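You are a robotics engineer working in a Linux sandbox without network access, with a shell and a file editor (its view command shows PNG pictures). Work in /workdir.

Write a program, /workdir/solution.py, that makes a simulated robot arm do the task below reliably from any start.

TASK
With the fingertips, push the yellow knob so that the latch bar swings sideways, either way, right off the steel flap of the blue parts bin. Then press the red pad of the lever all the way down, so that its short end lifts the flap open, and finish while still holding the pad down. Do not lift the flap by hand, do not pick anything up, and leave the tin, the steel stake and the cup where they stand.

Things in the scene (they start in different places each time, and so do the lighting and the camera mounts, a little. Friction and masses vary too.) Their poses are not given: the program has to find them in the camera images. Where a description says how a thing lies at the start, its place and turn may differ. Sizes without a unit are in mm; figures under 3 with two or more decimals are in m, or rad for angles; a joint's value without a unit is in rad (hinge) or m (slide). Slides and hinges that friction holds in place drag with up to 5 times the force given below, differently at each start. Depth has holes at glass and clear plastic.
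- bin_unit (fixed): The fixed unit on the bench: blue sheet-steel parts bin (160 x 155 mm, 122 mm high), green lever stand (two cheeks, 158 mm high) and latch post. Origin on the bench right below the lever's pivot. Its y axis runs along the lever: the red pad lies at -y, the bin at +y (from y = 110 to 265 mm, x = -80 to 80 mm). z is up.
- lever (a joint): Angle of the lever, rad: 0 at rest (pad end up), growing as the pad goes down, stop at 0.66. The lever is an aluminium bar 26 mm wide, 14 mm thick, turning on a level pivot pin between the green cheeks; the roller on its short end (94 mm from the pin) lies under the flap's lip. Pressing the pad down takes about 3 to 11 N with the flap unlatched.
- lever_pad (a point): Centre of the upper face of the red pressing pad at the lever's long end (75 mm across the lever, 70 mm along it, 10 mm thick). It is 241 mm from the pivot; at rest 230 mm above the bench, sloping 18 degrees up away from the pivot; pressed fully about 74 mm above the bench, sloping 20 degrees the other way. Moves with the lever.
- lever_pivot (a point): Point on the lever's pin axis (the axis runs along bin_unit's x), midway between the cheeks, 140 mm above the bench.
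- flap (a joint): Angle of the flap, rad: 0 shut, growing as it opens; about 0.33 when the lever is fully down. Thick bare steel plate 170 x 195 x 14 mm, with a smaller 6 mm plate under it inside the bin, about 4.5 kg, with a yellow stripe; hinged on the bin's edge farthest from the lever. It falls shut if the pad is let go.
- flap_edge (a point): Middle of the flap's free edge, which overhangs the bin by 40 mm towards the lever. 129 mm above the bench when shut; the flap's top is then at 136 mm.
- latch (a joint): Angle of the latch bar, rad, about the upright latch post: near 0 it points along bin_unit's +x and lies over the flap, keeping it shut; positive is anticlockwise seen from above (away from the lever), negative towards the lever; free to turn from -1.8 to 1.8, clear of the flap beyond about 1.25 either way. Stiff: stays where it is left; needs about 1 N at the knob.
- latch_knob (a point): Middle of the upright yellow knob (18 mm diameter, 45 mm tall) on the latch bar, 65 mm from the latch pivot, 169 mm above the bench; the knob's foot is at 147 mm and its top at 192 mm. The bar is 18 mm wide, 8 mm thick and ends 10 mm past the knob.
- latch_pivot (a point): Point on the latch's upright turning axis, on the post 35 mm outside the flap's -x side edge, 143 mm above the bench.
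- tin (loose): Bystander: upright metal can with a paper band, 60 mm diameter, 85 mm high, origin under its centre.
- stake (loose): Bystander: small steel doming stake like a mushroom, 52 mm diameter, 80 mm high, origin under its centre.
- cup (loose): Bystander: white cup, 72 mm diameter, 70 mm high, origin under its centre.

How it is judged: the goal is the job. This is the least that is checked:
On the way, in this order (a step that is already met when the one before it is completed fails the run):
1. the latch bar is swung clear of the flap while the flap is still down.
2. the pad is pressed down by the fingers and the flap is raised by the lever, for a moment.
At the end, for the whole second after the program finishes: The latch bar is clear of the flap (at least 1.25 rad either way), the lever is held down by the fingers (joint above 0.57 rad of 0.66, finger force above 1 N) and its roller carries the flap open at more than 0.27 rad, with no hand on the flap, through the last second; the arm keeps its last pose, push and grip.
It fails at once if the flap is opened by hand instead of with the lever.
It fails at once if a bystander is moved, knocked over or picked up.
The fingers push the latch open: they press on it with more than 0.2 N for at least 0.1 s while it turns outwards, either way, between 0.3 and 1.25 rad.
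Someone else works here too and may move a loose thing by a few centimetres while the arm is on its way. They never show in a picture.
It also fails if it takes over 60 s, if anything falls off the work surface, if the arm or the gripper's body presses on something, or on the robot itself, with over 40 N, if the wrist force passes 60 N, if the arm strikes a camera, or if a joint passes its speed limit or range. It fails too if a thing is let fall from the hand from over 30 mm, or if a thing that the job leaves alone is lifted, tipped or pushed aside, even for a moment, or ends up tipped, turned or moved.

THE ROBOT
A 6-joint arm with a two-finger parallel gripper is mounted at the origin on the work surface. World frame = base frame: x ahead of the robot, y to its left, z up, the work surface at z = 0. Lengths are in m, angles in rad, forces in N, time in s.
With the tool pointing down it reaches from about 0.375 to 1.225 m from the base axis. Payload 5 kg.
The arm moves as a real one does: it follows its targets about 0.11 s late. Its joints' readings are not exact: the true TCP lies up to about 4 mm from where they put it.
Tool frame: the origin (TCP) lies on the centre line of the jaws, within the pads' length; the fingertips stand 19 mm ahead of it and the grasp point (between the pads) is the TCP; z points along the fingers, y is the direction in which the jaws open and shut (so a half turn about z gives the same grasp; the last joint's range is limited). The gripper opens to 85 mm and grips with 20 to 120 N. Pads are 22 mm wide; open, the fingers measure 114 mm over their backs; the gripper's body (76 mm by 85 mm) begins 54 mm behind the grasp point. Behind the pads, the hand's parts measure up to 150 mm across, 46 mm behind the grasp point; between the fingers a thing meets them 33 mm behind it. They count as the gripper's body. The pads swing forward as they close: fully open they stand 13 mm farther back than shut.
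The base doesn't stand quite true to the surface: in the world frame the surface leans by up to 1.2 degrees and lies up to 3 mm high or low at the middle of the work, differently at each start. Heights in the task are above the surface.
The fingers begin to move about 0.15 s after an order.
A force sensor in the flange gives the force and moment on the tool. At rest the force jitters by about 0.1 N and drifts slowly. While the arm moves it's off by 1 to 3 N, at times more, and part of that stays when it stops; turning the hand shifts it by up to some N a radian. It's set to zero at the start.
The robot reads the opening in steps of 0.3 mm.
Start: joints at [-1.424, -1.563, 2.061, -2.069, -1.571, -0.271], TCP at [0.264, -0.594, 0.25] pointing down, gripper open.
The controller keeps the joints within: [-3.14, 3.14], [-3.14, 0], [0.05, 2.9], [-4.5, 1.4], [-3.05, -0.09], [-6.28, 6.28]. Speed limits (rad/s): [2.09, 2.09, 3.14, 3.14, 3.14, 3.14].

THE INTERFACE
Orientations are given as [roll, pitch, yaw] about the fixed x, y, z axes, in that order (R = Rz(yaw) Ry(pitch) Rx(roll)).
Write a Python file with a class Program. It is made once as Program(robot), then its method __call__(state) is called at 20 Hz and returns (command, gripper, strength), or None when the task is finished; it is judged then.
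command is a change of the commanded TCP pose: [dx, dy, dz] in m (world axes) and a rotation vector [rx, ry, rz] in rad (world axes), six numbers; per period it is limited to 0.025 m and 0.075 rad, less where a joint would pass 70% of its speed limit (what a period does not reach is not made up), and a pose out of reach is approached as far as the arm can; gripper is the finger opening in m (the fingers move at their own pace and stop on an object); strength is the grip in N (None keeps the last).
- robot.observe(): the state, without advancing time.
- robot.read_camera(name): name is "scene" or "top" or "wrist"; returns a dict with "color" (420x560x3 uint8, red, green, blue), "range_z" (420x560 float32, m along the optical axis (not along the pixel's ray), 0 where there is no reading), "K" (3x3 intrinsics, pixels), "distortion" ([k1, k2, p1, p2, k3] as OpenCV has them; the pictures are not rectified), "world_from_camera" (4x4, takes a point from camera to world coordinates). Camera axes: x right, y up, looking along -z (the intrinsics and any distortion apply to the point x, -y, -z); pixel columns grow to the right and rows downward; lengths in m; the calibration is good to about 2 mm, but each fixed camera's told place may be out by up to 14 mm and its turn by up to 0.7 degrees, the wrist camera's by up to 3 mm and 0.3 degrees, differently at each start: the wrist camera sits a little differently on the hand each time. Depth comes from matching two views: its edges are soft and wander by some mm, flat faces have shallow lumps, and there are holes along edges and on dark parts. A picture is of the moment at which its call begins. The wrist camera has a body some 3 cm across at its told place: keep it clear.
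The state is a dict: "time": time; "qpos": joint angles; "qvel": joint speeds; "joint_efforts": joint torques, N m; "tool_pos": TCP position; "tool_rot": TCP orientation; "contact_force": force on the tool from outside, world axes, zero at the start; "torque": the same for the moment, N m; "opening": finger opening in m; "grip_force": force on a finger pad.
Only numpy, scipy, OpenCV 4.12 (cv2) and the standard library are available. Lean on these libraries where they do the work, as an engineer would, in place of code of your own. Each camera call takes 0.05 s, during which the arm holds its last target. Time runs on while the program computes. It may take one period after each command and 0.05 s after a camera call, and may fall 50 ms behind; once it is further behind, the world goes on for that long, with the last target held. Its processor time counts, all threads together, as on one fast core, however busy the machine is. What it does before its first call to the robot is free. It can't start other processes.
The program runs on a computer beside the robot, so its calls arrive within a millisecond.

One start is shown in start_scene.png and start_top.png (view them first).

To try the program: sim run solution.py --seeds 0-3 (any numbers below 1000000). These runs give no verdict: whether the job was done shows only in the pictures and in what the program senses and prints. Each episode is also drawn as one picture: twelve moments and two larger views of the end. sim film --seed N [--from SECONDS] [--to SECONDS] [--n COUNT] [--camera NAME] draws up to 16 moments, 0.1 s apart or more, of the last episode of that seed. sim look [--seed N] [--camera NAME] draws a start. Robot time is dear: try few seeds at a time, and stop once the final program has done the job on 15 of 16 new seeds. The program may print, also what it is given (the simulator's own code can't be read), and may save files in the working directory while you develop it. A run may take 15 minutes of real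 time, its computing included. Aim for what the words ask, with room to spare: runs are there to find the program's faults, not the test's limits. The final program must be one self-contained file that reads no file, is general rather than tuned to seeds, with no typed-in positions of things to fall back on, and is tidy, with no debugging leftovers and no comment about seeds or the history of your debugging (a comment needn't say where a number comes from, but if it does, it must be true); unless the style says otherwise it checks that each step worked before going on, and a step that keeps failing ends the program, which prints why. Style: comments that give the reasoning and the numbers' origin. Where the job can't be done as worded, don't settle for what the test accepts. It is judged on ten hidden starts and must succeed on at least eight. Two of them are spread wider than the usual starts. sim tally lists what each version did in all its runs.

View /workdir/start_scene.png

View /workdir/start_top.png

```bash
cd /workdir; ls -la; sim --help; nproc; python3 -c "import matplotlib; print('mpl')"
```

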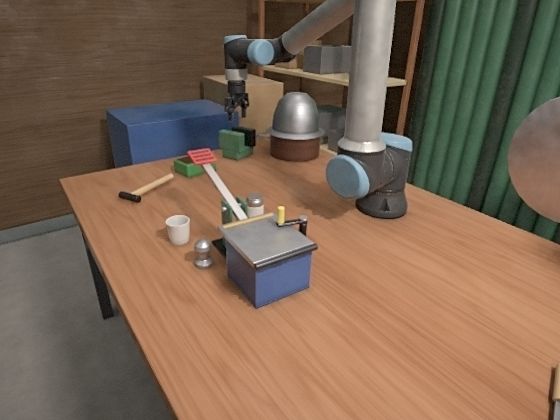

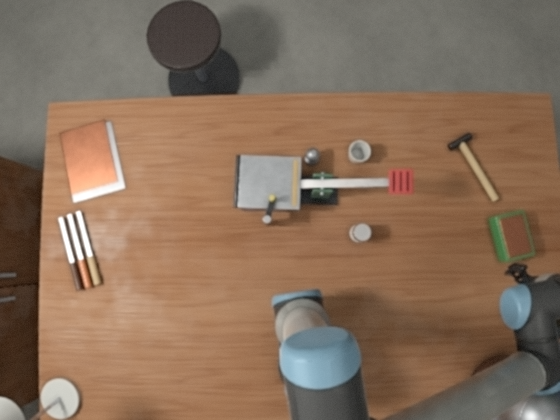

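```text
total 600
drwxr-xr-x  3 agent agent   4096 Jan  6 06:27 .
drwxr-xr-x 23 root  root    4096 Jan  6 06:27 ..
drwxr-xr-x  2 agent agent   4096 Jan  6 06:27 pics
-rw-r--r--  1 agent agent 312005 Jan  1  1970 start_scene.png
-rw-r--r--  1 agent agent 284120 Jan  1  1970 start_top.png
usage: sim [-h] {run,look,film,tally} ...

positional arguments:
  {run,look,film,tally}

options:
  -h, --help            show this help message and exit
4
Traceback (most recent call last):
  File "<string>", line 1, in <module>
    import matplotlib; print('mpl')
    ^^^^^^^^^^^^^^^^^
ModuleNotFoundError: No module named 'matplotlib'
```

```bash
cd /workdir; for c in run look film tally; do sim $c --help; done; for s in 1 2 3 4 5 6 7 8; do sim look --seed $s --camera top; done; sim look --seed 1 --camera wrist; ls pics
```

```text
usage: sim run [-h] [--seeds SEEDS] [--film] program

positional arguments:
  program

options:
  -h, --help     show this help message and exit
  --seeds SEEDS
  --film
usage: sim look [-h] [--seed SEED] [--camera CAMERA]

options:
  -h, --help       show this help message and exit
  --seed SEED
  --camera CAMERA
usage: sim film [-h] [--seed SEED] [--from START] [--to STOP] [--n N]
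                [--camera CAMERA]

options:
  -h, --help       show this help message and exit
  --seed SEED
  --from START
  --to STOP
  --n N
  --camera CAMERA
usage: sim tally [-h] [program]

positional arguments:
  program

options:
  -h, --help  show this help message and exit
picture: /workdir/pics/look_1.png
picture: /workdir/pics/look_2.png
picture: /workdir/pics/look_3.png
picture: /workdir/pics/look_4.png
picture: /workdir/pics/look_5.png
picture: /workdir/pics/look_6.png
picture: /workdir/pics/look_7.png
picture: /workdir/pics/look_8.png
picture: /workdir/pics/look_9.png
look_1.png
look_2.png
look_3.png
look_4.png
look_5.png
look_6.png
look_7.png
look_8.png
look_9.png
```

```bash
cd /workdir; python3 -c "
import cv2,numpy as np
im=[cv2.resize(cv2.imread(f'pics/look_{i}.png'),(560,420)) for i in range(1,10)]
cv2.imwrite('m.png',np.vstack([np.hstack(im[i:i+3]) for i in (0,3,6)]))"
```

View /workdir/m.png

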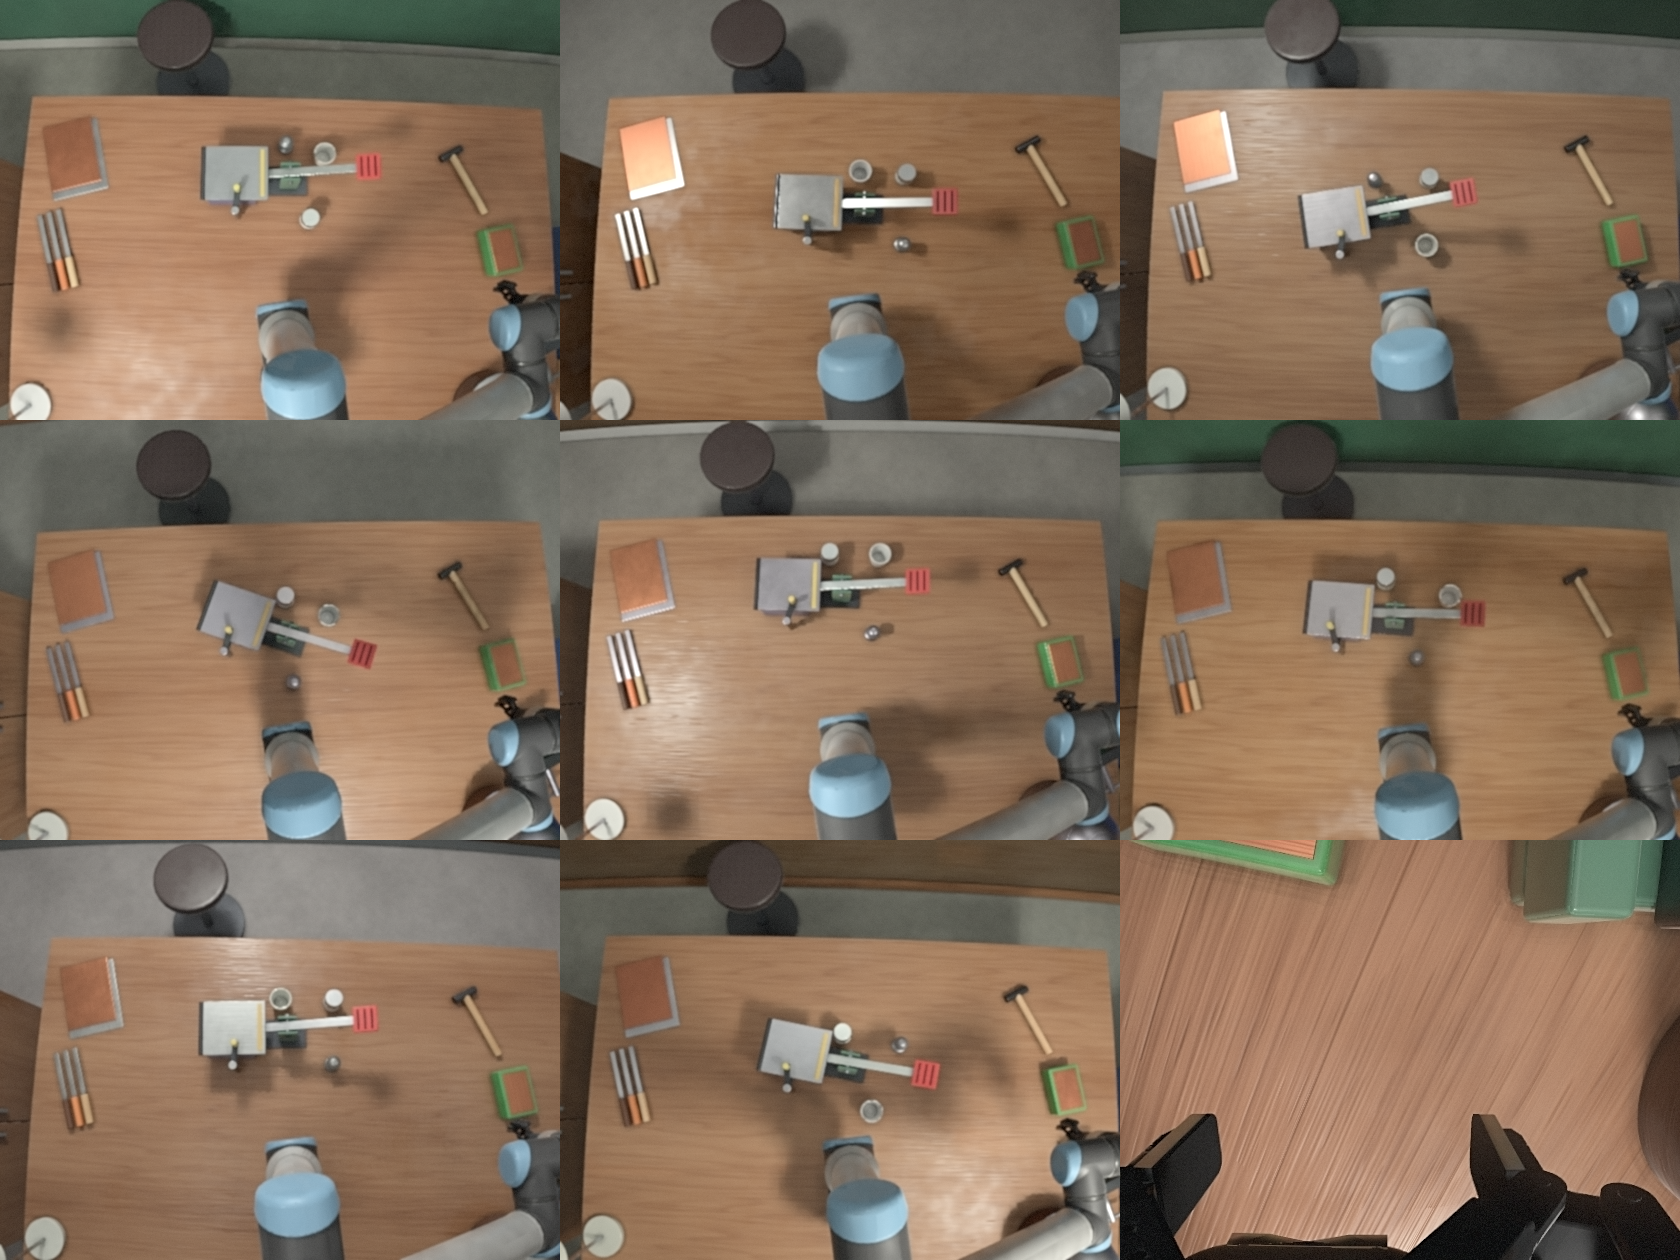

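```bash
cd /workdir; mkdir -p data; cat > probe.py <<'E'
import numpy as np, pickle, time
class Program:
    def __init__(s, robot):
        s.r=robot
    def __call__(s, st):
        d={n:s.r.read_camera(n) for n in ('top','scene','wrist')}
        d['st']=st
        np.set_printoptions(precision=4,suppress=True)
        print(st)
        for n in ('top','scene','wrist'): print(n,d[n]['K'],d[n]['distortion'],d[n]['world_from_camera'])
        pickle.dump(d,open(f'/workdir/data/start_{time.time():.3f}.pkl','wb'))
        return None
E
sim run probe.py --seeds 3-4; ls data
```

```text
seed 3: ran (1.45 s)
  peaks (forces smoothed over 0.04 s; joint_speed as a share of its limit): {'wrist_N': 0.03, 'joint_speed': 0.0}
  printed:
    {'time': 0.0, 'qpos': array([-1.424 , -1.5633,  2.0612, -2.0688, -1.5708, -0.271 ]), 'qvel': array([-0.0003,  0.0005,  0.0001,  0.0006,  0.0006, -0.0006]), 'joint_efforts': array([ -0.9427, -41.9664, -41.5114,  -4.1323,  -0.0461,  -0.0008]), 'tool_pos': array([ 0.2637, -0.5941,  0.2503]), 'tool_rot': array([ 3.1416, -0.0001, -1.153 ]), 'contact_force': array([0., 0., 0.]), 'torque': array([-0.004 ,  0.0006,  0.0031]), 'grip_force': 0.0, 'opening': 0.085408}
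    top [[411.5492   0.     278.3217]
     [  0.     411.5492 209.5329]
     [  0.       0.       1.    ]] [-0.1009  0.      0.      0.      0.    ] [[ 0.0152  0.9941 -0.1077  0.3653]
     [-0.9999  0.0146 -0.0065  0.0397]
     [-0.0049  0.1078  0.9942  1.4177]
     [ 0.      0.      0.      1.    ]]
    scene [[375.4017   0.     275.8436]
     [  0.     375.4017 206.8291]
     [  0.       0.       1.    ]] [-0.0477  0.      0.      0.      0.    ] [[-0.806  -0.286   0.5183  1.0616]
     [ 0.5916 -0.3613  0.7207  0.7843]
     [-0.0188  0.8875  0.4604  0.6355]
     [ 0.      0.      0.      1.    ]]
    wrist [[422.9472   0.     272.8856]
     [  0.     422.9472 206.7611]
     [  0.       0.       1.    ]] [-0.0804  0.      0.      0.      0.    ] [[-0.9139  0.392   0.105   0.2771]
     [-0.4058 -0.8826 -0.2373 -0.6605]
     [-0.0004 -0.2595  0.9657  0.3726]
     [ 0.      0.      0.      1.    ]]
seed 4: ran (1.45 s)
  peaks (forces smoothed over 0.04 s; joint_speed as a share of its limit): {'wrist_N': 0.04, 'joint_speed': 0.0}
  printed:
    {'time': 0.0, 'qpos': array([-1.424 , -1.5633,  2.0612, -2.0688, -1.5708, -0.271 ]), 'qvel': array([-0.0006,  0.0002, -0.0006, -0.0002, -0.0014,  0.0001]), 'joint_efforts': array([  0.5917, -42.3151, -41.4111,  -4.127 ,   0.0133,  -0.0028]), 'tool_pos': array([ 0.2637, -0.5941,  0.2503]), 'tool_rot': array([ 3.1416, -0.0001, -1.153 ]), 'contact_force': array([0., 0., 0.]), 'torque': array([ 0.0007, -0.0013,  0.0062]), 'grip_force': 0.0, 'opening': 0.085408}
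    top [[411.5492   0.     278.3217]
     [  0.     411.5492 209.5329]
     [  0.       0.       1.    ]] [-0.1009  0.      0.      0.      0.    ] [[-0.0325  0.9931 -0.1125  0.3956]
     [-0.9995 -0.0324  0.0028  0.058 ]
     [-0.0009  0.1125  0.9937  1.4067]
     [ 0.      0.      0.      1.    ]]
    scene [[375.4017   0.     275.8436]
     [  0.     375.4017 206.8291]
     [  0.       0.       1.    ]] [-0.0477  0.      0.      0.      0.    ] [[-0.7786 -0.2417  0.5792  1.104 ]
     [ 0.6268 -0.344   0.6991  0.7784]
     [ 0.0302  0.9073  0.4193  0.6178]
     [ 0.      0.      0.      1.    ]]
    wrist [[422.9472   0.     272.8856]
     [  0.     422.9472 206.7611]
     [  0.       0.       1.    ]] [-0.0804  0.      0.      0.      0.    ] [[-0.9139  0.392   0.105   0.2771]
     [-0.4058 -0.8826 -0.2373 -0.6605]
     [-0.0004 -0.2595  0.9657  0.3726]
     [ 0.      0.      0.      1.    ]]
2 run
start_1799216919.153.pkl
start_1799216919.286.pkl
```

```bash
cd /workdir; cat > util.py <<'E'
import numpy as np, cv2, pickle, glob
def cloud(c):
    h,w=c['range_z'].shape
    uv=np.stack(np.meshgrid(np.arange(w),np.arange(h)),-1).reshape(-1,1,2).astype(np.float32)
    n=cv2.undistortPoints(uv,c['K'],np.array(c['distortion'])).reshape(h,w,2)
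    z=c['range_z']
    p=np.dstack([n[...,0]*z,-n[...,1]*z,-z]); T=c['world_from_camera']
    P=p@T[:3,:3].T+T[:3,3]; P[z<=0]=np.nan
    return P
def hv(c,lo=-0.02,hi=0.26):
    P=cloud(c); z=np.nan_to_num((P[...,2]-lo)/(hi-lo)); im=cv2.applyColorMap((z.clip(0,1)*255).astype(np.uint8),cv2.COLORMAP_TURBO); im[np.isnan(P[...,2])]=0
    return im
E
python3 -c "
from util import *
rows=[]
for f in sorted(glob.glob('data/start*')):
    d=pickle.load(open(f,'rb')); c=d['top']
    rows.append(np.hstack([cv2.resize(i[110:290,160:430],None,fx=3,fy=3,interpolation=cv2.INTER_NEAREST) for i in (c['color'][...,::-1],hv(c))]))
cv2.imwrite('m.png',np.vstack(rows))"
```

View /workdir/m.png

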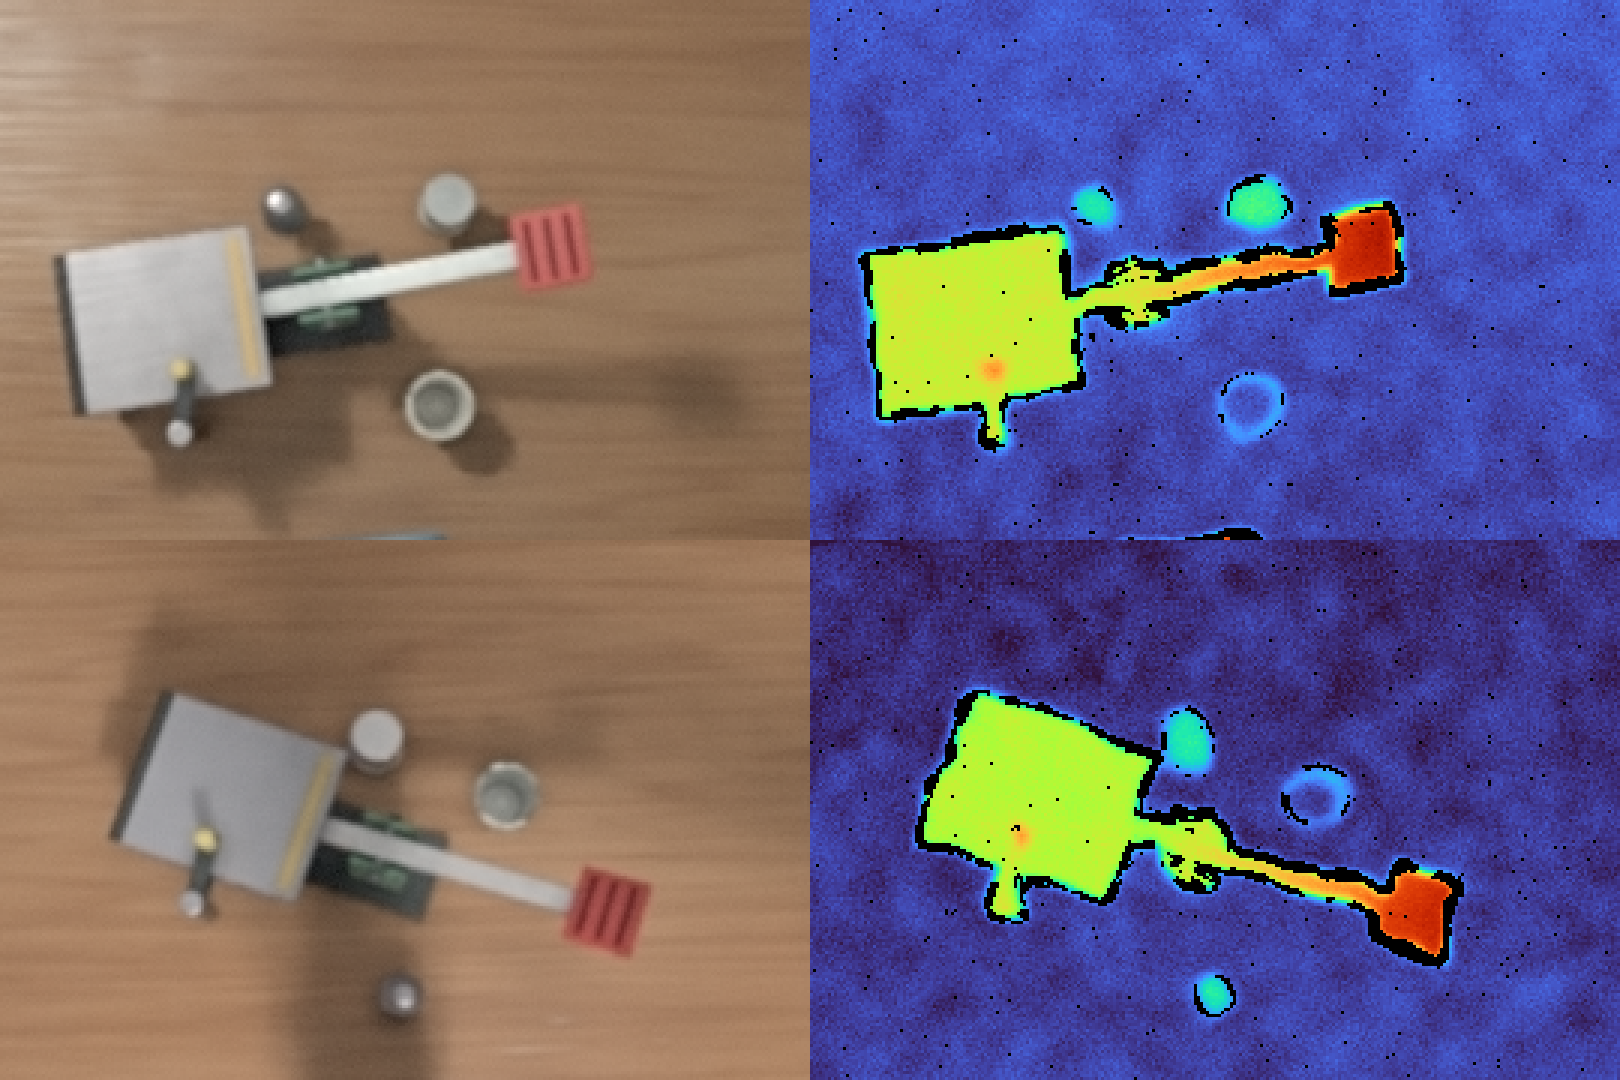

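```bash
cd /workdir; cat > probe.py <<'E'
import numpy as np, pickle, time, cv2
from scipy.spatial.transform import Rotation as Rot
exec(open('/workdir/util.py').read())
def blobs(m):
    n,l,s,_=cv2.connectedComponentsWithStats(m.astype(np.uint8))
    return [l==i for i in 1+np.argsort(-s[1:,4])[:8]]
class Program:
    def __init__(s, robot):
        s.r=robot; s.g=s.run(); s.grip=0.085; s.d={}
    def __call__(s, st):
        s.st=st
        c=next(s.g,None)
        return None if c is None else (c,s.grip,40)
    def move(s,p,yaw,v=0.3):
        p0=s.st['tool_pos'].copy(); R0=Rot.from_euler('xyz',s.st['tool_rot'])
        rv=(Rot.from_euler('xyz',[np.pi,0,yaw])*R0.inv()).as_rotvec(); d=np.r_[p-p0,rv]
        n=int(20*1.57*max(np.linalg.norm(d[:3])/v,np.linalg.norm(rv)/1.0,0.3))
        for w in np.diff(0.5-0.5*np.cos(np.linspace(0,np.pi,n+1))): yield d*w
        for i in range(8): yield np.zeros(6)
        print(s.st['time'],s.st['tool_pos']-p,s.st['tool_rot'],s.st['contact_force'],s.st['qpos'],s.st['opening'])
    def snap(s,k,n='wrist'):
        s.d[k]=s.r.read_camera(n); s.d[k]['st']=s.st; return s.d[k]
    def run(s):
        np.set_printoptions(precision=4,suppress=True)
        c=s.snap('top','top'); s.snap('scene','scene'); P=cloud(c); h=cv2.cvtColor(c['color'],cv2.COLOR_RGB2HSV)
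        red=((h[...,0]<6)|(h[...,0]>170))&(h[...,1]>90)&(abs(P[...,2]-0.23)<0.04)
        pad=P[blobs(red)[0]].mean(0)
        m=(abs(P[...,2]-0.136)<0.025)&(np.linalg.norm(P-pad,axis=2)<0.55)&(np.linalg.norm(P-pad,axis=2)>0.27)&(np.hypot(P[...,0],P[...,1])>0.25)
        m=cv2.morphologyEx(m.astype(np.uint8),cv2.MORPH_OPEN,np.ones((9,9)))
        fl=P[blobs(m)[0]].mean(0); print(pad,fl,np.linalg.norm((pad-fl)[:2]))
        y=(fl-pad)*[1,1,0]; y/=np.linalg.norm(y); x=np.cross(y,[0,0,1]); yaw=np.arctan2(y[1],y[0])
        yield from s.move(s.st['tool_pos']+[0,0,0.12],s.st['tool_rot'][2])
        s.grip=0
        yield from s.move(pad-0.03*y+[0,0,0.13],yaw); s.snap('pad')
        yield from s.move(pad+0.2*y+[0,0,0.2],yaw); s.snap('mid')
        yield from s.move(fl-0.05*x-0.04*y+[0,0,0.22],yaw); s.snap('hi')
        s.grip=0.008
        yield from s.move(fl-0.06*x-0.05*y+[0,0,0.12],yaw); s.snap('lo'); s.snap('sc2','scene')
        pickle.dump(s.d,open(f'/workdir/data/look_{time.time():.3f}.pkl','wb'))
E
sim run probe.py --seeds 3-4,6; python3 -c "
from util import *
for j,f in enumerate(sorted(glob.glob('data/look*'))):
    d=pickle.load(open(f,'rb'))
    cv2.imwrite(f'm{j}.png',np.vstack([np.hstack([d[k]['color'][...,::-1] for k in ('pad','hi','lo')]),np.hstack([hv(d[k]) for k in ('pad','hi','lo')])]))"
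```

View /workdir/m0.png

View /workdir/m2.png

```text
seed 3: ran (11.4 s)
  peaks (forces smoothed over 0.04 s; joint_speed as a share of its limit): {'wrist_N': 2.16, 'joint_speed': 0.25}
  printed:
    [ 0.5482 -0.1449  0.2262] [0.4826 0.2494 0.1364] 0.39969510292108656
    1.1 [-0. -0.  0.] [ 3.1416 -0.     -1.153 ] [ 0.0948 -0.275  -0.4936] [-1.424  -1.6432  1.911  -1.8386 -1.5708 -0.271 ] 0.085136
    6.0 [0. 0. 0.] [3.1416 0.     1.7355] [-3.5819 -3.1843 -0.3128] [-0.6103 -1.7614  2.0376 -1.847  -1.5708 -2.3458] 0.0
    7.7 [-0. -0. -0.] [-3.1416 -0.      1.7356] [-3.3666 -3.3928 -0.5962] [-0.2412 -1.9024  2.0137 -1.6821 -1.5708 -1.9768] 0.0
    9.05 [-0.  0.  0.] [-3.1416 -0.      1.7355] [-3.3693 -2.6976 -0.5022] [ 0.0622 -1.9483  2.1662 -1.7887 -1.5708 -1.6733] 0.0
    10.0 [-0. -0. -0.] [-3.1415  0.      1.7355] [-3.4344 -2.8549 -0.0644] [ 0.0373 -1.9089  2.3272 -1.989  -1.5708 -1.6982] 0.007888
seed 4: ran (10.6 s)
  peaks (forces smoothed over 0.04 s; joint_speed as a share of its limit): {'wrist_N': 2.16, 'joint_speed': 0.29}
  printed:
    [ 0.4525 -0.1839  0.2192] [0.5912 0.1838 0.1289] 0.3929468714517677
    1.1 [-0. -0.  0.] [ 3.1416 -0.     -1.153 ] [ 0.8267  0.5478 -0.4502] [-1.424  -1.6432  1.911  -1.8387 -1.5708 -0.271 ] 0.085136
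    5.2 [-0.  0.  0.] [3.1416 0.     1.21  ] [9.5402 1.8319 0.1622] [-0.8101 -1.9324  2.1696 -1.808  -1.5708 -2.0201] 0.0
    6.9 [ 0.  0. -0.] [-3.1416 -0.      1.21  ] [ 9.9862  1.7369 -0.1208] [-0.3329 -1.8912  2.0187 -1.6983 -1.5708 -1.5429] 0.0
    8.25 [ 0. -0. -0.] [-3.1416 -0.      1.21  ] [9.7602 1.9627 0.0939] [-0.0189 -1.8041  2.0837 -1.8504 -1.5708 -1.2289] 0.0
    9.2 [-0. -0.  0.] [-3.1416  0.      1.21  ] [9.5864 2.3152 0.8705] [-0.0307 -1.7583  2.2379 -2.0503 -1.5708 -1.2407] 0.007888
seed 6: ran (11.05 s)
  peaks (forces smoothed over 0.04 s; joint_speed as a share of its limit): {'wrist_N': 2.15, 'joint_speed': 0.23}
  printed:
    [ 0.5806 -0.1616  0.2365] [0.6005 0.2328 0.1454] 0.3948351091883143
    1.1 [ 0. -0. -0.] [ 3.1416 -0.     -1.153 ] [ 0.2026 -0.1218 -0.3914] [-1.424  -1.6432  1.911  -1.8386 -1.5708 -0.271 ] 0.085136
    5.65 [0. 0. 0.] [-3.1416  0.      1.5203] [-7.9294 -9.8971  0.3264] [-0.6086 -1.7119  1.9786 -1.8375 -1.5708 -2.129 ] 0.0
    7.35 [-0.  0. -0.] [ 3.1416 -0.      1.5204] [ -7.8641 -10.1559  -0.0353] [-0.2338 -1.7683  1.8995 -1.7019 -1.5708 -1.7542] 0.0
    8.7 [-0. -0.  0.] [-3.1416  0.      1.5203] [-6.9599 -9.9684  0.647 ] [ 0.0387 -1.7614  2.021  -1.8303 -1.5708 -1.4817] 0.0
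    9.65 [-0. -0. -0.] [-3.1415  0.      1.5203] [-7.2193 -9.7073  0.4283] [ 0.022  -1.7196  2.1745 -2.0256 -1.5708 -1.4983] 0.007888
seed 3 drawn, picture: /workdir/pics/film_5_3.png
seed 4 drawn, picture: /workdir/pics/film_5_4.png
seed 6 drawn, picture: /workdir/pics/film_5_6.png
3 run
```

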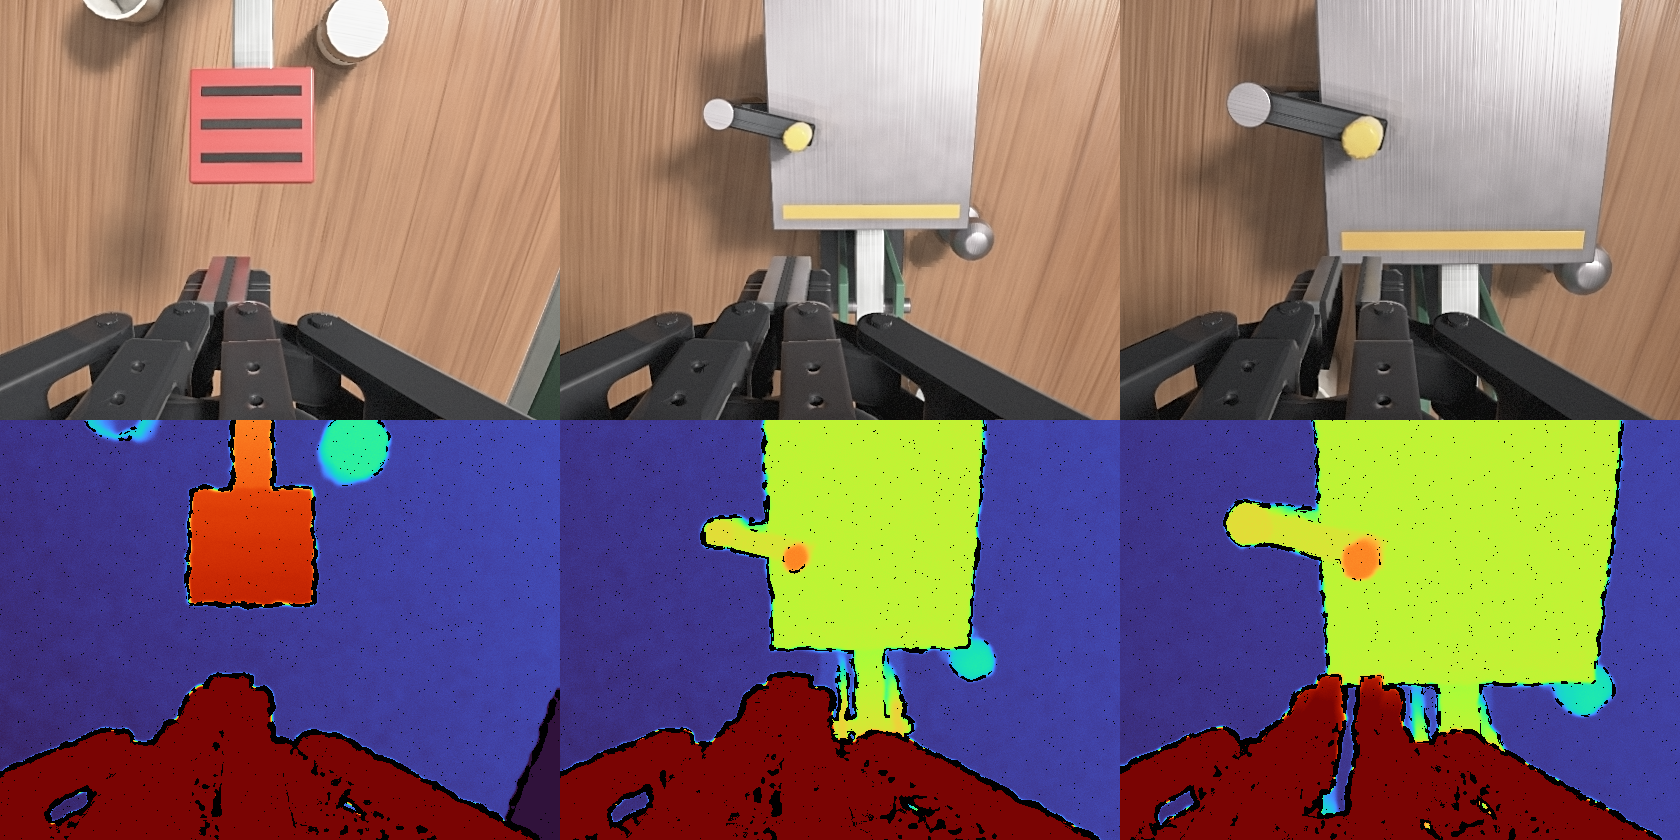

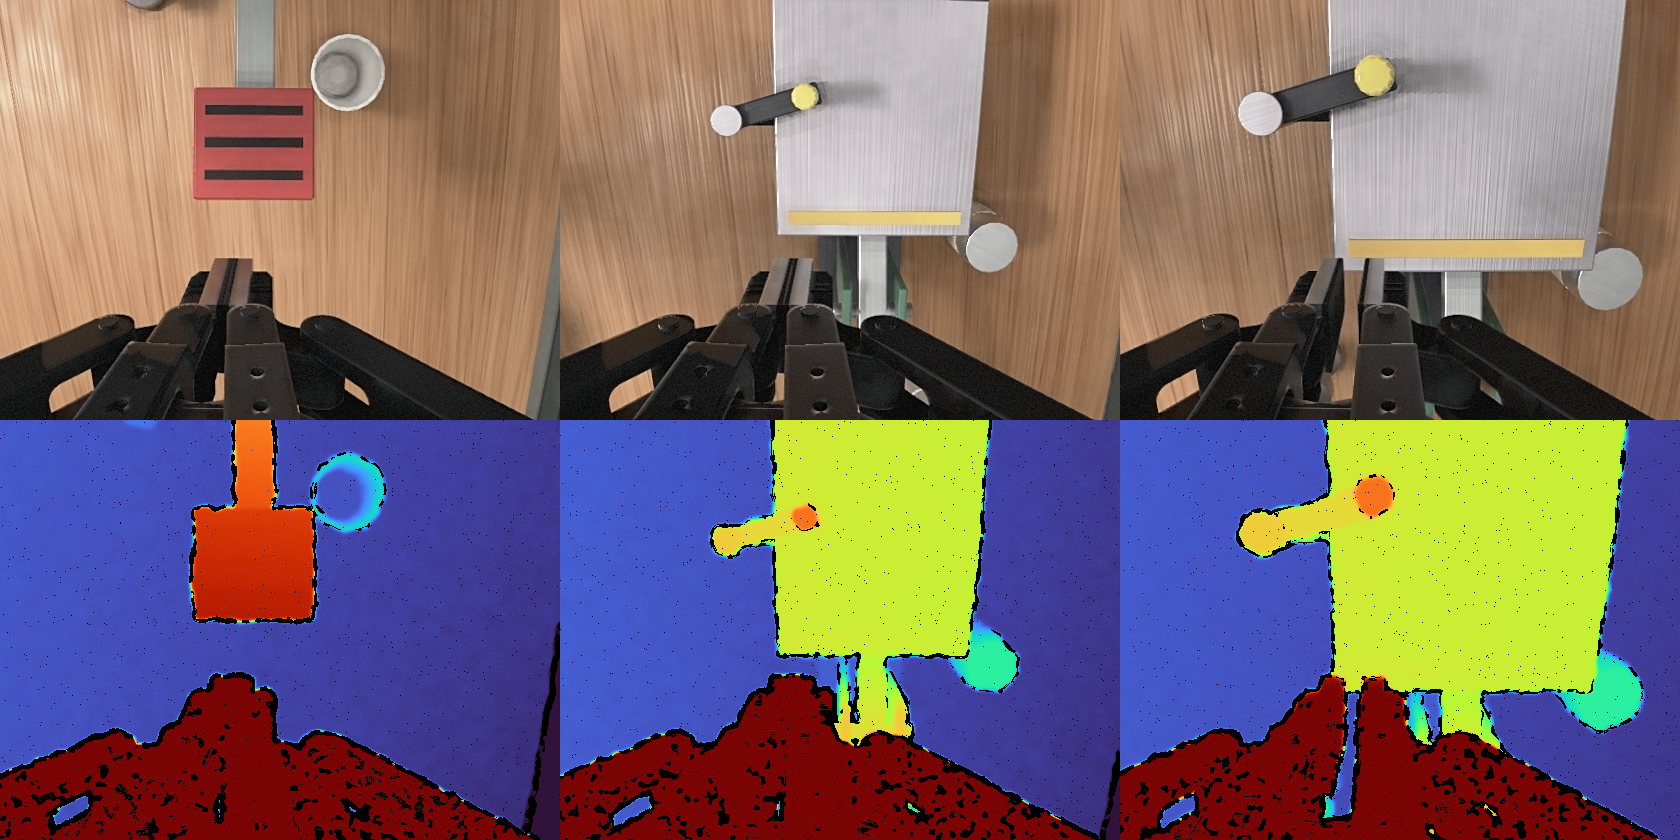

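```bash
cd /workdir; cat > solution.py <<'E'
"""Swing the latch off the bin's flap, then press the lever's pad down and hold it.

1. A fixed camera finds the red pad and the flap roughly (it may be out by 2 cm).
2. The wrist camera measures the pad, the flap, the knob and the latch pivot. It rides
   on the hand, so most of the arm's own position error drops out.
3. The fingertips push the knob round the latch pivot; a second look checks the angle.
4. The fingertips follow the pad's arc, feel for the lever's stop and stay there; a
   fixed camera checks that the flap stands open.

The tool points straight down throughout, so a pose is [x, y, z, yaw] of the fingertips.
The bystanders (85 mm high at most) need no tracking: the fingertips stay above 160 mm
except when they stand on the middle of the pad.
Lengths are in m, angles in rad, forces in N.
"""
import cv2
import numpy as np
from scipy.optimize import least_squares
from scipy.spatial.transform import Rotation

# ---- From the task description; heights are above the bench ----
PERIOD = 0.05
TIP_AHEAD = 0.019            # fingertips ahead of the TCP
FINGER_HALF_WIDTH = 0.011
FLAP_SIZE = (0.170, 0.195)
FLAP_TOP = 0.136
FLAP_CENTRE_Y = 0.1675       # bin wall at 110 mm, less 40 mm overhang, plus half of 195 mm
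FLAP_OPEN = 0.27
PAD_SIZE = (0.075, 0.067)    # from above: 70 mm foreshortened by its 18 degree slope
PAD_HEIGHT = 0.230
PAD_RADIUS = 0.241
PAD_SLOPE = np.radians(18)
LEVER_PIVOT_HEIGHT = 0.140
LEVER_STOP = 0.66
LEVER_DOWN = 0.57
KNOB_TOP = 0.192
KNOB_RADIUS = 0.009
LATCH_ARM = 0.065
LATCH_PIVOT_X = -0.120       # half the flap's width plus 35 mm
PAD_ELEVATION = np.arcsin((PAD_HEIGHT - LEVER_PIVOT_HEIGHT) / PAD_RADIUS)
PAD_TO_FLAP = PAD_RADIUS * np.cos(PAD_ELEVATION) + FLAP_CENTRE_Y

# ---- Choices ----
TRAVEL_HEIGHT = 0.34         # fingertips 10 cm over the pad, the unit's highest part
LATCH_GOAL = 1.55            # midway between "clear" (1.25) and the latch's stop (1.8)
LATCH_ACCEPT = 1.35          # "clear" plus 0.1 rad, or 6 mm at the knob, for sighting error
PUSH_GAP = 0.008             # widens the pushing face; too narrow to let the 18 mm knob in
PUSH_DEPTH = 0.027           # tips below the knob's top: 18 mm over the bar, 29 over the flap
PUSH_RUN_UP = 0.2            # come down this far (13 mm) behind the knob
CREEP_FROM = 0.61            # 12 mm of pad travel short of the stop, beyond any height error
CREEP_STEP = 0.0002          # 4 mm/s: the arm's 0.11 s lag then overshoots by under 0.5 mm
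STOP_FORCE = 6.0             # rise over the lever's own load that marks the stop
PRESS_LIMIT = 30.0           # well over the 11 N the lever needs, half the wrist's 60 N limit
GRIP = 40.0
TRIES = 3


class StepFailed(Exception):
    """A step cannot be completed; the message says why."""


def wrap(angle):
    return (angle + np.pi) % (2 * np.pi) - np.pi


def heading(vector):
    return np.arctan2(vector[1], vector[0])


def direction(angle):
    return np.array([np.cos(angle), np.sin(angle)])


# ------------------------------------------------------------------ perception

def fit_plane(points, scale):
    """Fit z = a x + b y + c; points much farther off than scale count for little."""
    points = points[::max(1, len(points) // 1500)]
    design = np.c_[points[:, :2], np.ones(len(points))]
    return least_squares(lambda p: design @ p - points[:, 2], [0, 0, np.median(points[:, 2])],
                         jac=lambda p: design, loss="cauchy", f_scale=scale).x


def plane_z(plane, xy):
    return xy @ plane[:2] + plane[2]


class View:
    """One picture as world points with their colours and heights above the bench."""

    def __init__(self, picture):
        rows, cols = np.nonzero(picture["range_z"] > 0)
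        pixels = np.c_[cols, rows].astype(np.float32)[:, None]
        rays = cv2.undistortPoints(pixels, np.asarray(picture["K"], float),
                                   np.asarray(picture["distortion"], float))[:, 0]
        local = np.c_[rays[:, 0], -rays[:, 1], -np.ones(len(rays))]
        local *= picture["range_z"][rows, cols, None]
        pose = np.asarray(picture["world_from_camera"])
        self.points = local @ pose[:3, :3].T + pose[:3, 3]
        self.xy = self.points[:, :2]
        self.rgb = picture["color"][rows, cols].astype(np.float32)
        # Heights over the bench as this picture shows it are free of the bench's lean
        # and of the camera's mounting error.
        bench = self.points[np.abs(self.points[:, 2]) < 0.05]
        plane = fit_plane(bench, 0.003) if len(bench) > 500 else np.zeros(3)
        self.height = self.points[:, 2] - plane_z(plane, self.xy)

    def distance(self, point):
        return np.linalg.norm(self.xy - point[:2], axis=1)

    def plates(self, chosen, size, cell, tolerance):
        """Centres (x, y, z) of the patches of chosen points that measure `size` from above.

        Anything under 0.3 of the plate's width is trimmed off first, which parts the
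        flap from the lever and the latch.
        """
        points = self.points[chosen]
        if len(points) < 50:
            return []
        corner = points[:, :2].min(axis=0) - 20 * cell
        cells = np.round((points[:, :2] - corner) / cell).astype(int)
        grid = np.zeros(cells.max(axis=0)[::-1] + 20, np.uint8)
        grid[cells[:, 1], cells[:, 0]] = 1
        grid = cv2.morphologyEx(grid, cv2.MORPH_CLOSE, np.ones((3, 3), np.uint8))
        outlines = cv2.findContours(grid, cv2.RETR_EXTERNAL, cv2.CHAIN_APPROX_SIMPLE)[0]
        cv2.drawContours(grid, outlines, -1, 1, cv2.FILLED)
        width = int(0.3 * min(size) / cell) | 1
        disc = cv2.getStructuringElement(cv2.MORPH_ELLIPSE, (width, width))
        grid = cv2.morphologyEx(grid, cv2.MORPH_OPEN, disc)
        centres = []
        for outline in cv2.findContours(grid, cv2.RETR_EXTERNAL, cv2.CHAIN_APPROX_SIMPLE)[0]:
            middle, sides, _ = cv2.minAreaRect(outline)
            if np.abs(np.sort(sides) * cell - np.sort(size)).max() > tolerance:
                continue
            xy = corner + np.array(middle) * cell
            inner = points[np.linalg.norm(points[:, :2] - xy, axis=1) < 0.4 * min(size)]
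            if len(inner) >= 20:
                centres.append(np.r_[xy, plane_z(fit_plane(inner, 0.002), xy)])
        return centres

    def pads(self, cell, tolerance):
        """Red plates at the pad's height; the reddish bench and clutter lie lower."""
        red = self.rgb[:, 0] > 1.3 * self.rgb[:, 1:].max(axis=1)
        return self.plates(red & (np.abs(self.height - PAD_HEIGHT) < 0.03),
                           PAD_SIZE, cell, tolerance)

    def flaps(self, cell, tolerance):
        """Plates at the flap's height. Bare steel has no colour to rely on."""
        return self.plates(np.abs(self.height - FLAP_TOP) < 0.018, FLAP_SIZE, cell, tolerance)


def find_unit(view):
    """Rough (pad, flap) centres from a fixed camera: the pair that is rightly spaced."""
    pads = view.pads(0.005, 0.03)
    pairs = [(abs(np.linalg.norm((flap - pad)[:2]) - PAD_TO_FLAP), pad, flap)
             for flap in view.flaps(0.005, 0.045) for pad in pads]
    pairs = [pair for pair in pairs if pair[0] < 0.04]
    return min(pairs, key=lambda pair: pair[0])[1:] if pairs else None


def nearest(centres, guess):
    """The centre within 6 cm of the guess (thrice a fixed camera's error), or None."""
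    return next((c for c in centres if np.linalg.norm((c - guess)[:2]) < 0.06), None)


def find_knob(view, flap):
    """Centre of the knob's top: the only yellow that high near the flap."""
    yellow = view.rgb[:, :2].min(axis=1) > 1.15 * view.rgb[:, 2]
    top = yellow & (np.abs(view.height - KNOB_TOP) < 0.012) & (view.distance(flap) < 0.2)
    if top.sum() < 60:
        return None
    top &= view.distance(np.median(view.xy[top], axis=0)) < 2 * KNOB_RADIUS
    if top.sum() < 60:
        return None
    centre, _ = cv2.minEnclosingCircle(view.xy[top].astype(np.float32))
    return np.r_[centre, np.median(view.points[top, 2])]


def find_latch_pivot(view, knob, flap, unit_yaw):
    """The latch's axis (x, y): one arm's length from the knob, towards the post's cap."""
    sideways = direction(unit_yaw)
    cap = ((np.abs(view.distance(knob) - LATCH_ARM) < 0.015)
           & (np.abs((view.xy - flap[:2]) @ sideways - LATCH_PIVOT_X) < 0.02)
           & (view.height > FLAP_TOP + 0.005) & (view.height < KNOB_TOP - 0.015))
    if cap.sum() < 100:
        return None
    pivot = knob[:2] + LATCH_ARM * direction(heading(view.xy[cap].mean(axis=0) - knob[:2]))
    return pivot if abs((pivot - flap[:2]) @ sideways - LATCH_PIVOT_X) < 0.01 else None


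def flap_angle(view, flap, unit_yaw):
    """The flap's slope up towards the lever, or None if it cannot be seen."""
    face = (view.distance(flap) < 0.06) & (np.abs(view.height - FLAP_TOP - 0.03) < 0.05)
    if face.sum() < 200:
        return None
    slope = fit_plane(view.points[face], 0.003)[:2]
    return np.arctan(-slope @ direction(unit_yaw + np.pi / 2))


# --------------------------------------------------------------------- program

class Program:
    """The steps are generators that yield one command per control period."""

    def __init__(self, robot):
        self.robot = robot
        self.state = robot.observe()
        self.target = self.measured_pose()
        self.opening = self.state["opening"]
        self.pad = self.flap = self.knob = self.pivot = self.unit_yaw = None
        self.steps = self.run()

    def __call__(self, state):
        self.state = state
        try:
            command = next(self.steps, None)
        except StepFailed as reason:
            print(f"Stopped: {reason}")
            return None
        return None if command is None else (command, self.opening, GRIP)

    def run(self):
        yield from self.survey()
        yield from self.open_latch()
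        yield from self.press_lever()
        self.check_flap()

    # ---- motion ----

    def measured_pose(self):
        tip = np.asarray(self.state["tool_pos"]) - [0, 0, TIP_AHEAD]
        tool_x = Rotation.from_euler("xyz", self.state["tool_rot"]).apply([1, 0, 0])
        return np.r_[tip, heading(tool_x)]

    def force(self):
        return np.array(self.state["contact_force"])

    def step(self, pose):
        change = pose - self.target
        self.target = np.array(pose)
        return np.r_[change[:3], 0, 0, change[3]]

    def wait(self, seconds):
        for _ in range(round(seconds / PERIOD)):
            yield np.zeros(6)

    def mean_upward_force(self):
        """Let the arm catch up with its target, then average out the sensor's jitter."""
        yield from self.wait(0.3)
        readings = []
        for _ in range(4):
            yield np.zeros(6)
            readings.append(self.force()[2])
        return np.mean(readings)

    def follow(self, path, seconds, limit):
        """Ease along path(0..1). Returns False at once if the force changes by over limit.

        Turning the hand shifts the sensor's sideways reading (4.5 N/rad has been seen),
        so the limit widens with the turn.
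        """
        start_force, start_yaw = self.force(), self.target[3]
        count = int(np.ceil(seconds / PERIOD))
        for share in (1 - np.cos(np.linspace(0, np.pi, count + 1)[1:])) / 2:
            yield self.step(path(share))
            allowed = limit + 8.0 * abs(self.target[3] - start_yaw)
            if np.linalg.norm(self.force() - start_force) > allowed:
                return False
        return True

    def line(self, goal, speed, limit):
        """Straight move at the given mean speed; the hand turns at 0.8 rad/s at most."""
        start = self.target
        change = np.r_[goal[:3] - start[:3], goal[3] - start[3]]
        seconds = max(np.linalg.norm(change[:3]) / speed, abs(change[3]) / 0.8, 0.4)
        return (yield from self.follow(lambda share: start + share * change, seconds, limit))

    def travel(self, goal):
        """Move through free space, come to rest and check the arrival."""
        for _ in range(TRIES):
            if not (yield from self.line(goal, 0.22, 25.0)):
                raise StepFailed("the hand met something on its way")
            yield from self.wait(0.35)
            error = self.measured_pose() - goal
            error[3] = wrap(error[3])
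            if np.linalg.norm(error[:3]) < 0.003 and abs(error[3]) < 0.02:
                return
            # The controller drops what it cannot do in a period: go on from where it is.
            self.target = goal + error
        raise StepFailed(f"the arm cannot reach {np.round(goal[:3], 3)}")

    def rise(self, z, speed=0.15):
        """Straight up, unguarded: this is the way out of every contact."""
        yield from self.line(np.r_[self.target[:2], z, self.target[3]], speed, np.inf)

    def look(self, xy, finder, what):
        """Hover at xy until finder(view) gives a result; shift a little between tries.

        The camera sits on the tool's +x side and looks back under the fingers, so it
        sees best what lies a few centimetres along tool +x, here the unit's +y.
        """
        for attempt in range(TRIES):
            spot = xy + 0.015 * attempt * direction(self.unit_yaw + np.pi * attempt)
            z = TRAVEL_HEIGHT + 0.03 + 0.025 * attempt
            yield from self.travel(np.r_[spot, z, self.unit_yaw + np.pi / 2])
            found = finder(View(self.robot.read_camera("wrist")))
            if found is not None:
                return found
        raise StepFailed(f"the wrist camera cannot find {what}")

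    # ---- finding things ----

    def survey(self):
        for camera in ("top", "scene") * TRIES:
            found = find_unit(View(self.robot.read_camera(camera)))
            if found is not None:
                break
        else:
            raise StepFailed("the fixed cameras cannot find the pad and the flap")
        self.pad, self.flap = found
        self.unit_yaw = wrap(heading(self.flap - self.pad) - np.pi / 2)

        yield from self.rise(TRAVEL_HEIGHT + 0.03)
        self.opening = PUSH_GAP
        self.pad = yield from self.look(
            self.pad[:2] - 0.02 * direction(self.unit_yaw + np.pi / 2),
            lambda view: nearest(view.pads(0.002, 0.015), self.pad), "the pad")
        self.flap, self.unit_yaw, self.knob, self.pivot = yield from self.look(
            self.latch_viewpoint(), self.measure_bin, "the flap and its latch")

    def latch_viewpoint(self):
        """From here the whole flap and the latch's whole swing are in the picture."""
        return (self.flap[:2] - 0.05 * direction(self.unit_yaw)
                - 0.03 * direction(self.unit_yaw + np.pi / 2))

    def measure_bin(self, view):
        flap = nearest(view.flaps(0.002, 0.03), self.flap)
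        knob = find_knob(view, self.flap)
        if flap is None or knob is None:
            return None
        yaw = self.unit_yaw + wrap(heading(flap - self.pad) - np.pi / 2 - self.unit_yaw)
        pivot = find_latch_pivot(view, knob, flap, yaw)
        return None if pivot is None else (flap, yaw, knob, pivot)

    # ---- the latch ----

    def latch_angle(self):
        return wrap(heading(self.knob[:2] - self.pivot) - self.unit_yaw)

    def push_pose(self, angle):
        """Where the fingers' narrow sides just touch the knob at this latch angle.

        The hand turns with the bar, so the push stays square to it and cannot slide off.
        """
        bar = self.unit_yaw + angle
        tangent = bar + np.pi / 2
        xy = (self.pivot + LATCH_ARM * direction(bar)
              - (KNOB_RADIUS + FINGER_HALF_WIDTH) * direction(tangent))
        return np.r_[xy, self.knob[2] - PUSH_DEPTH, tangent]

    def push_knob(self):
        """One push away from the lever; the caller looks at what it achieved."""
        first = self.latch_angle() - PUSH_RUN_UP
        start = self.push_pose(first)
        yield from self.travel(start + [0, 0, PUSH_DEPTH + 0.02, 0])
        if (yield from self.line(start, 0.04, 10.0)):
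            sweep = LATCH_GOAL - first
            # The latch drags with 5 N at most, so 15 N means that something is in the way.
            yield from self.follow(lambda share: self.push_pose(first + share * sweep),
                                   max(sweep / 0.45, 1.0), 15.0)
            yield from self.wait(0.3)
            # Back off before rising, so as not to drag on the knob.
            reached = self.target[3] - np.pi / 2 - self.unit_yaw
            yield from self.line(self.push_pose(reached - 0.12), 0.04, np.inf)
        yield from self.rise(self.knob[2] + 0.04)

    def open_latch(self):
        for _ in range(TRIES):
            before = self.latch_angle()
            yield from self.push_knob()
            self.knob = yield from self.look(
                self.latch_viewpoint(), lambda view: find_knob(view, self.flap), "the knob")
            print(f"Latch pushed from {before:.2f} to {self.latch_angle():.2f} rad")
            if abs(self.latch_angle()) > LATCH_ACCEPT:
                return
        raise StepFailed("the latch will not swing clear of the flap")

    # ---- the lever ----

    def press_pose(self, angle):
        """Where the fingertips stand on the pad's centre at this lever angle."""
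        elevation = PAD_ELEVATION - angle
        outwards = PAD_RADIUS * (np.cos(elevation) - np.cos(PAD_ELEVATION))
        upwards = PAD_RADIUS * (np.sin(elevation) - np.sin(PAD_ELEVATION))
        # On the sloping pad it is the fingertips' uphill edge that touches.
        edge = FINGER_HALF_WIDTH * abs(np.tan(PAD_SLOPE - angle))
        along = self.unit_yaw + np.pi / 2
        return np.r_[self.pad[:2] - outwards * direction(along),
                     self.pad[2] + upwards + edge, along]

    def press_to_stop(self):
        """Press the pad down to its stop. Returns None, or else what went wrong."""
        above = self.press_pose(0) + [0, 0, 0.015, 0]
        yield from self.travel(np.r_[above[:2], TRAVEL_HEIGHT, above[3]])
        yield from self.travel(above)
        unloaded = yield from self.mean_upward_force()
        # Meet the pad slowly, then follow its arc so that the fingertips hardly slide.
        if not ((yield from self.line(self.press_pose(0.02), 0.02, PRESS_LIMIT))
                and (yield from self.follow(
                    lambda share: self.press_pose(0.02 + share * (CREEP_FROM - 0.02)),
                    3.5, PRESS_LIMIT))):
            return "the lever jammed on its way down"

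        # The lever's load changes little over the last centimetre; the stop is a sharp rise.
        carrying = yield from self.mean_upward_force()
        angle = CREEP_FROM
        while self.force()[2] < carrying + STOP_FORCE:
            angle += CREEP_STEP / PAD_RADIUS
            if angle > LEVER_STOP + 0.06:
                return "no stop was felt under the pad"
            yield self.step(self.press_pose(angle))
        holding = yield from self.mean_upward_force()
        print(f"Lever at its stop, {angle:.3f} rad by the arm's travel: "
              f"{carrying - unloaded:.1f} N on the way, held with {holding - unloaded:.1f} N")
        return None

    def press_lever(self):
        self.opening = 0.0       # shut fingers brace each other
        for _ in range(TRIES - 1):
            trouble = yield from self.press_to_stop()
            if trouble is None:
                return
            print(f"Pressing failed: {trouble}")
            # Let the pad up slowly, or the 4.5 kg flap would slam shut.
            yield from self.rise(self.pad[2] + 0.03, speed=0.06)
        raise StepFailed("the lever cannot be pressed all the way down")

    def check_flap(self):
        """The wrist camera cannot see the flap from the pad, so a fixed camera has to."""
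        for camera in ("top", "scene"):
            angle = flap_angle(View(self.robot.read_camera(camera)), self.flap, self.unit_yaw)
            if angle is not None and angle > FLAP_OPEN:
                print(f"Flap open by {angle:.2f} rad; holding the pad down")
                return
        raise StepFailed("the pad is held at its stop, but the flap is not seen to be open")
E
cat > off.py <<'E'
from solution import *
import pickle,glob,time
np.set_printoptions(precision=4,suppress=True)
for f in sorted(glob.glob('data/look*')):
    d=pickle.load(open(f,'rb')); print(f)
    t=time.time(); r=find_unit(View(d['top'])); print('top',r,time.time()-t); print('scene',find_unit(View(d['scene'])))
    pad=View(d['pad']).pads(.002,.015); print(pad)
    for k in ('hi','lo'):
        v=View(d[k]); fl=v.flaps(.002,.1); kn=find_knob(v,r[1]); yaw=heading(fl[0]-pad[0])-np.pi/2
        pv=find_latch_pivot(v,kn,fl[0],yaw); e=direction(yaw); n=direction(yaw+np.pi/2)
        print(k,fl,kn,pv,yaw,(pv-fl[0][:2])@e,(pv-pad[0][:2])@n,np.linalg.norm((fl[0]-pad[0])[:2]))
    print([flap_angle(View(d[c]),fl[0],yaw) for c in ('top','scene')])
E
python3 off.py
```

```text
data/look_1799217015.682.pkl
top (array([ 0.5499, -0.1441,  0.2326]), array([0.4784, 0.2504, 0.1373])) 0.08453035354614258
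scene (array([ 0.553 , -0.1324,  0.2246]), array([0.4795, 0.2564, 0.1329]))
[array([ 0.5467, -0.13  ,  0.2256])]
hi [array([0.478 , 0.2506, 0.1328])] [0.4215 0.2353 0.1872] [0.3568 0.2417] 0.17839588679999707 -0.12091868136292201 0.3994404727376649 0.38668549973477634
lo [array([0.4835, 0.2337, 0.1328])] [0.4233 0.2346 0.1876] [0.3586 0.2408] 0.17179795005496867 -0.1219237935468064 0.3974670396286784 0.36912133469451985
[np.float64(-0.007893571357422557), np.float64(0.007858884678279507)]
data/look_1799217016.005.pkl
top (array([ 0.4543, -0.183 ,  0.2242]), array([0.5909, 0.186 , 0.1289])) 0.04557156562805176
scene None
[array([ 0.4616, -0.1872,  0.2288])]
hi [array([0.5921, 0.1778, 0.132 ])] [0.5448 0.2065 0.1886] [0.483  0.2267] -0.34340174728232764 -0.11916353242440393 0.3969031057283424 0.3875467580784576
lo [array([0.5887, 0.1611, 0.1325])] [0.5451 0.207  0.1891] [0.483  0.2262] -0.3498165275097622 -0.1215790281862909 0.39563395748028646 0.37074942551158474
[np.float64(0.013906258148501568), np.float64(0.04594745556252495)]
data/look_1799217016.368.pkl
top (array([ 0.5839, -0.1647,  0.2404]), array([0.599 , 0.2359, 0.1471])) 0.04267477989196777
scene (array([ 0.5929, -0.1629,  0.2315]), array([0.6134, 0.2308, 0.1404]))
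[array([ 0.5821, -0.1582,  0.2305])]
hi [array([0.6015, 0.2317, 0.138 ])] [0.5467 0.2598 0.1949] [0.4834 0.2452] -0.049913256199970224 -0.1186608210608124 0.39797645155305544 0.390407393104886
lo [array([0.6039, 0.2154, 0.1377])] [0.5476 0.2596 0.1949] [0.4843 0.245 ] -0.058259061709441395 -0.1211274057828899 0.3968963278811621 0.3742346511491563
[np.float64(-0.004291432249264436), np.float64(-0.003019623271861751)]
```

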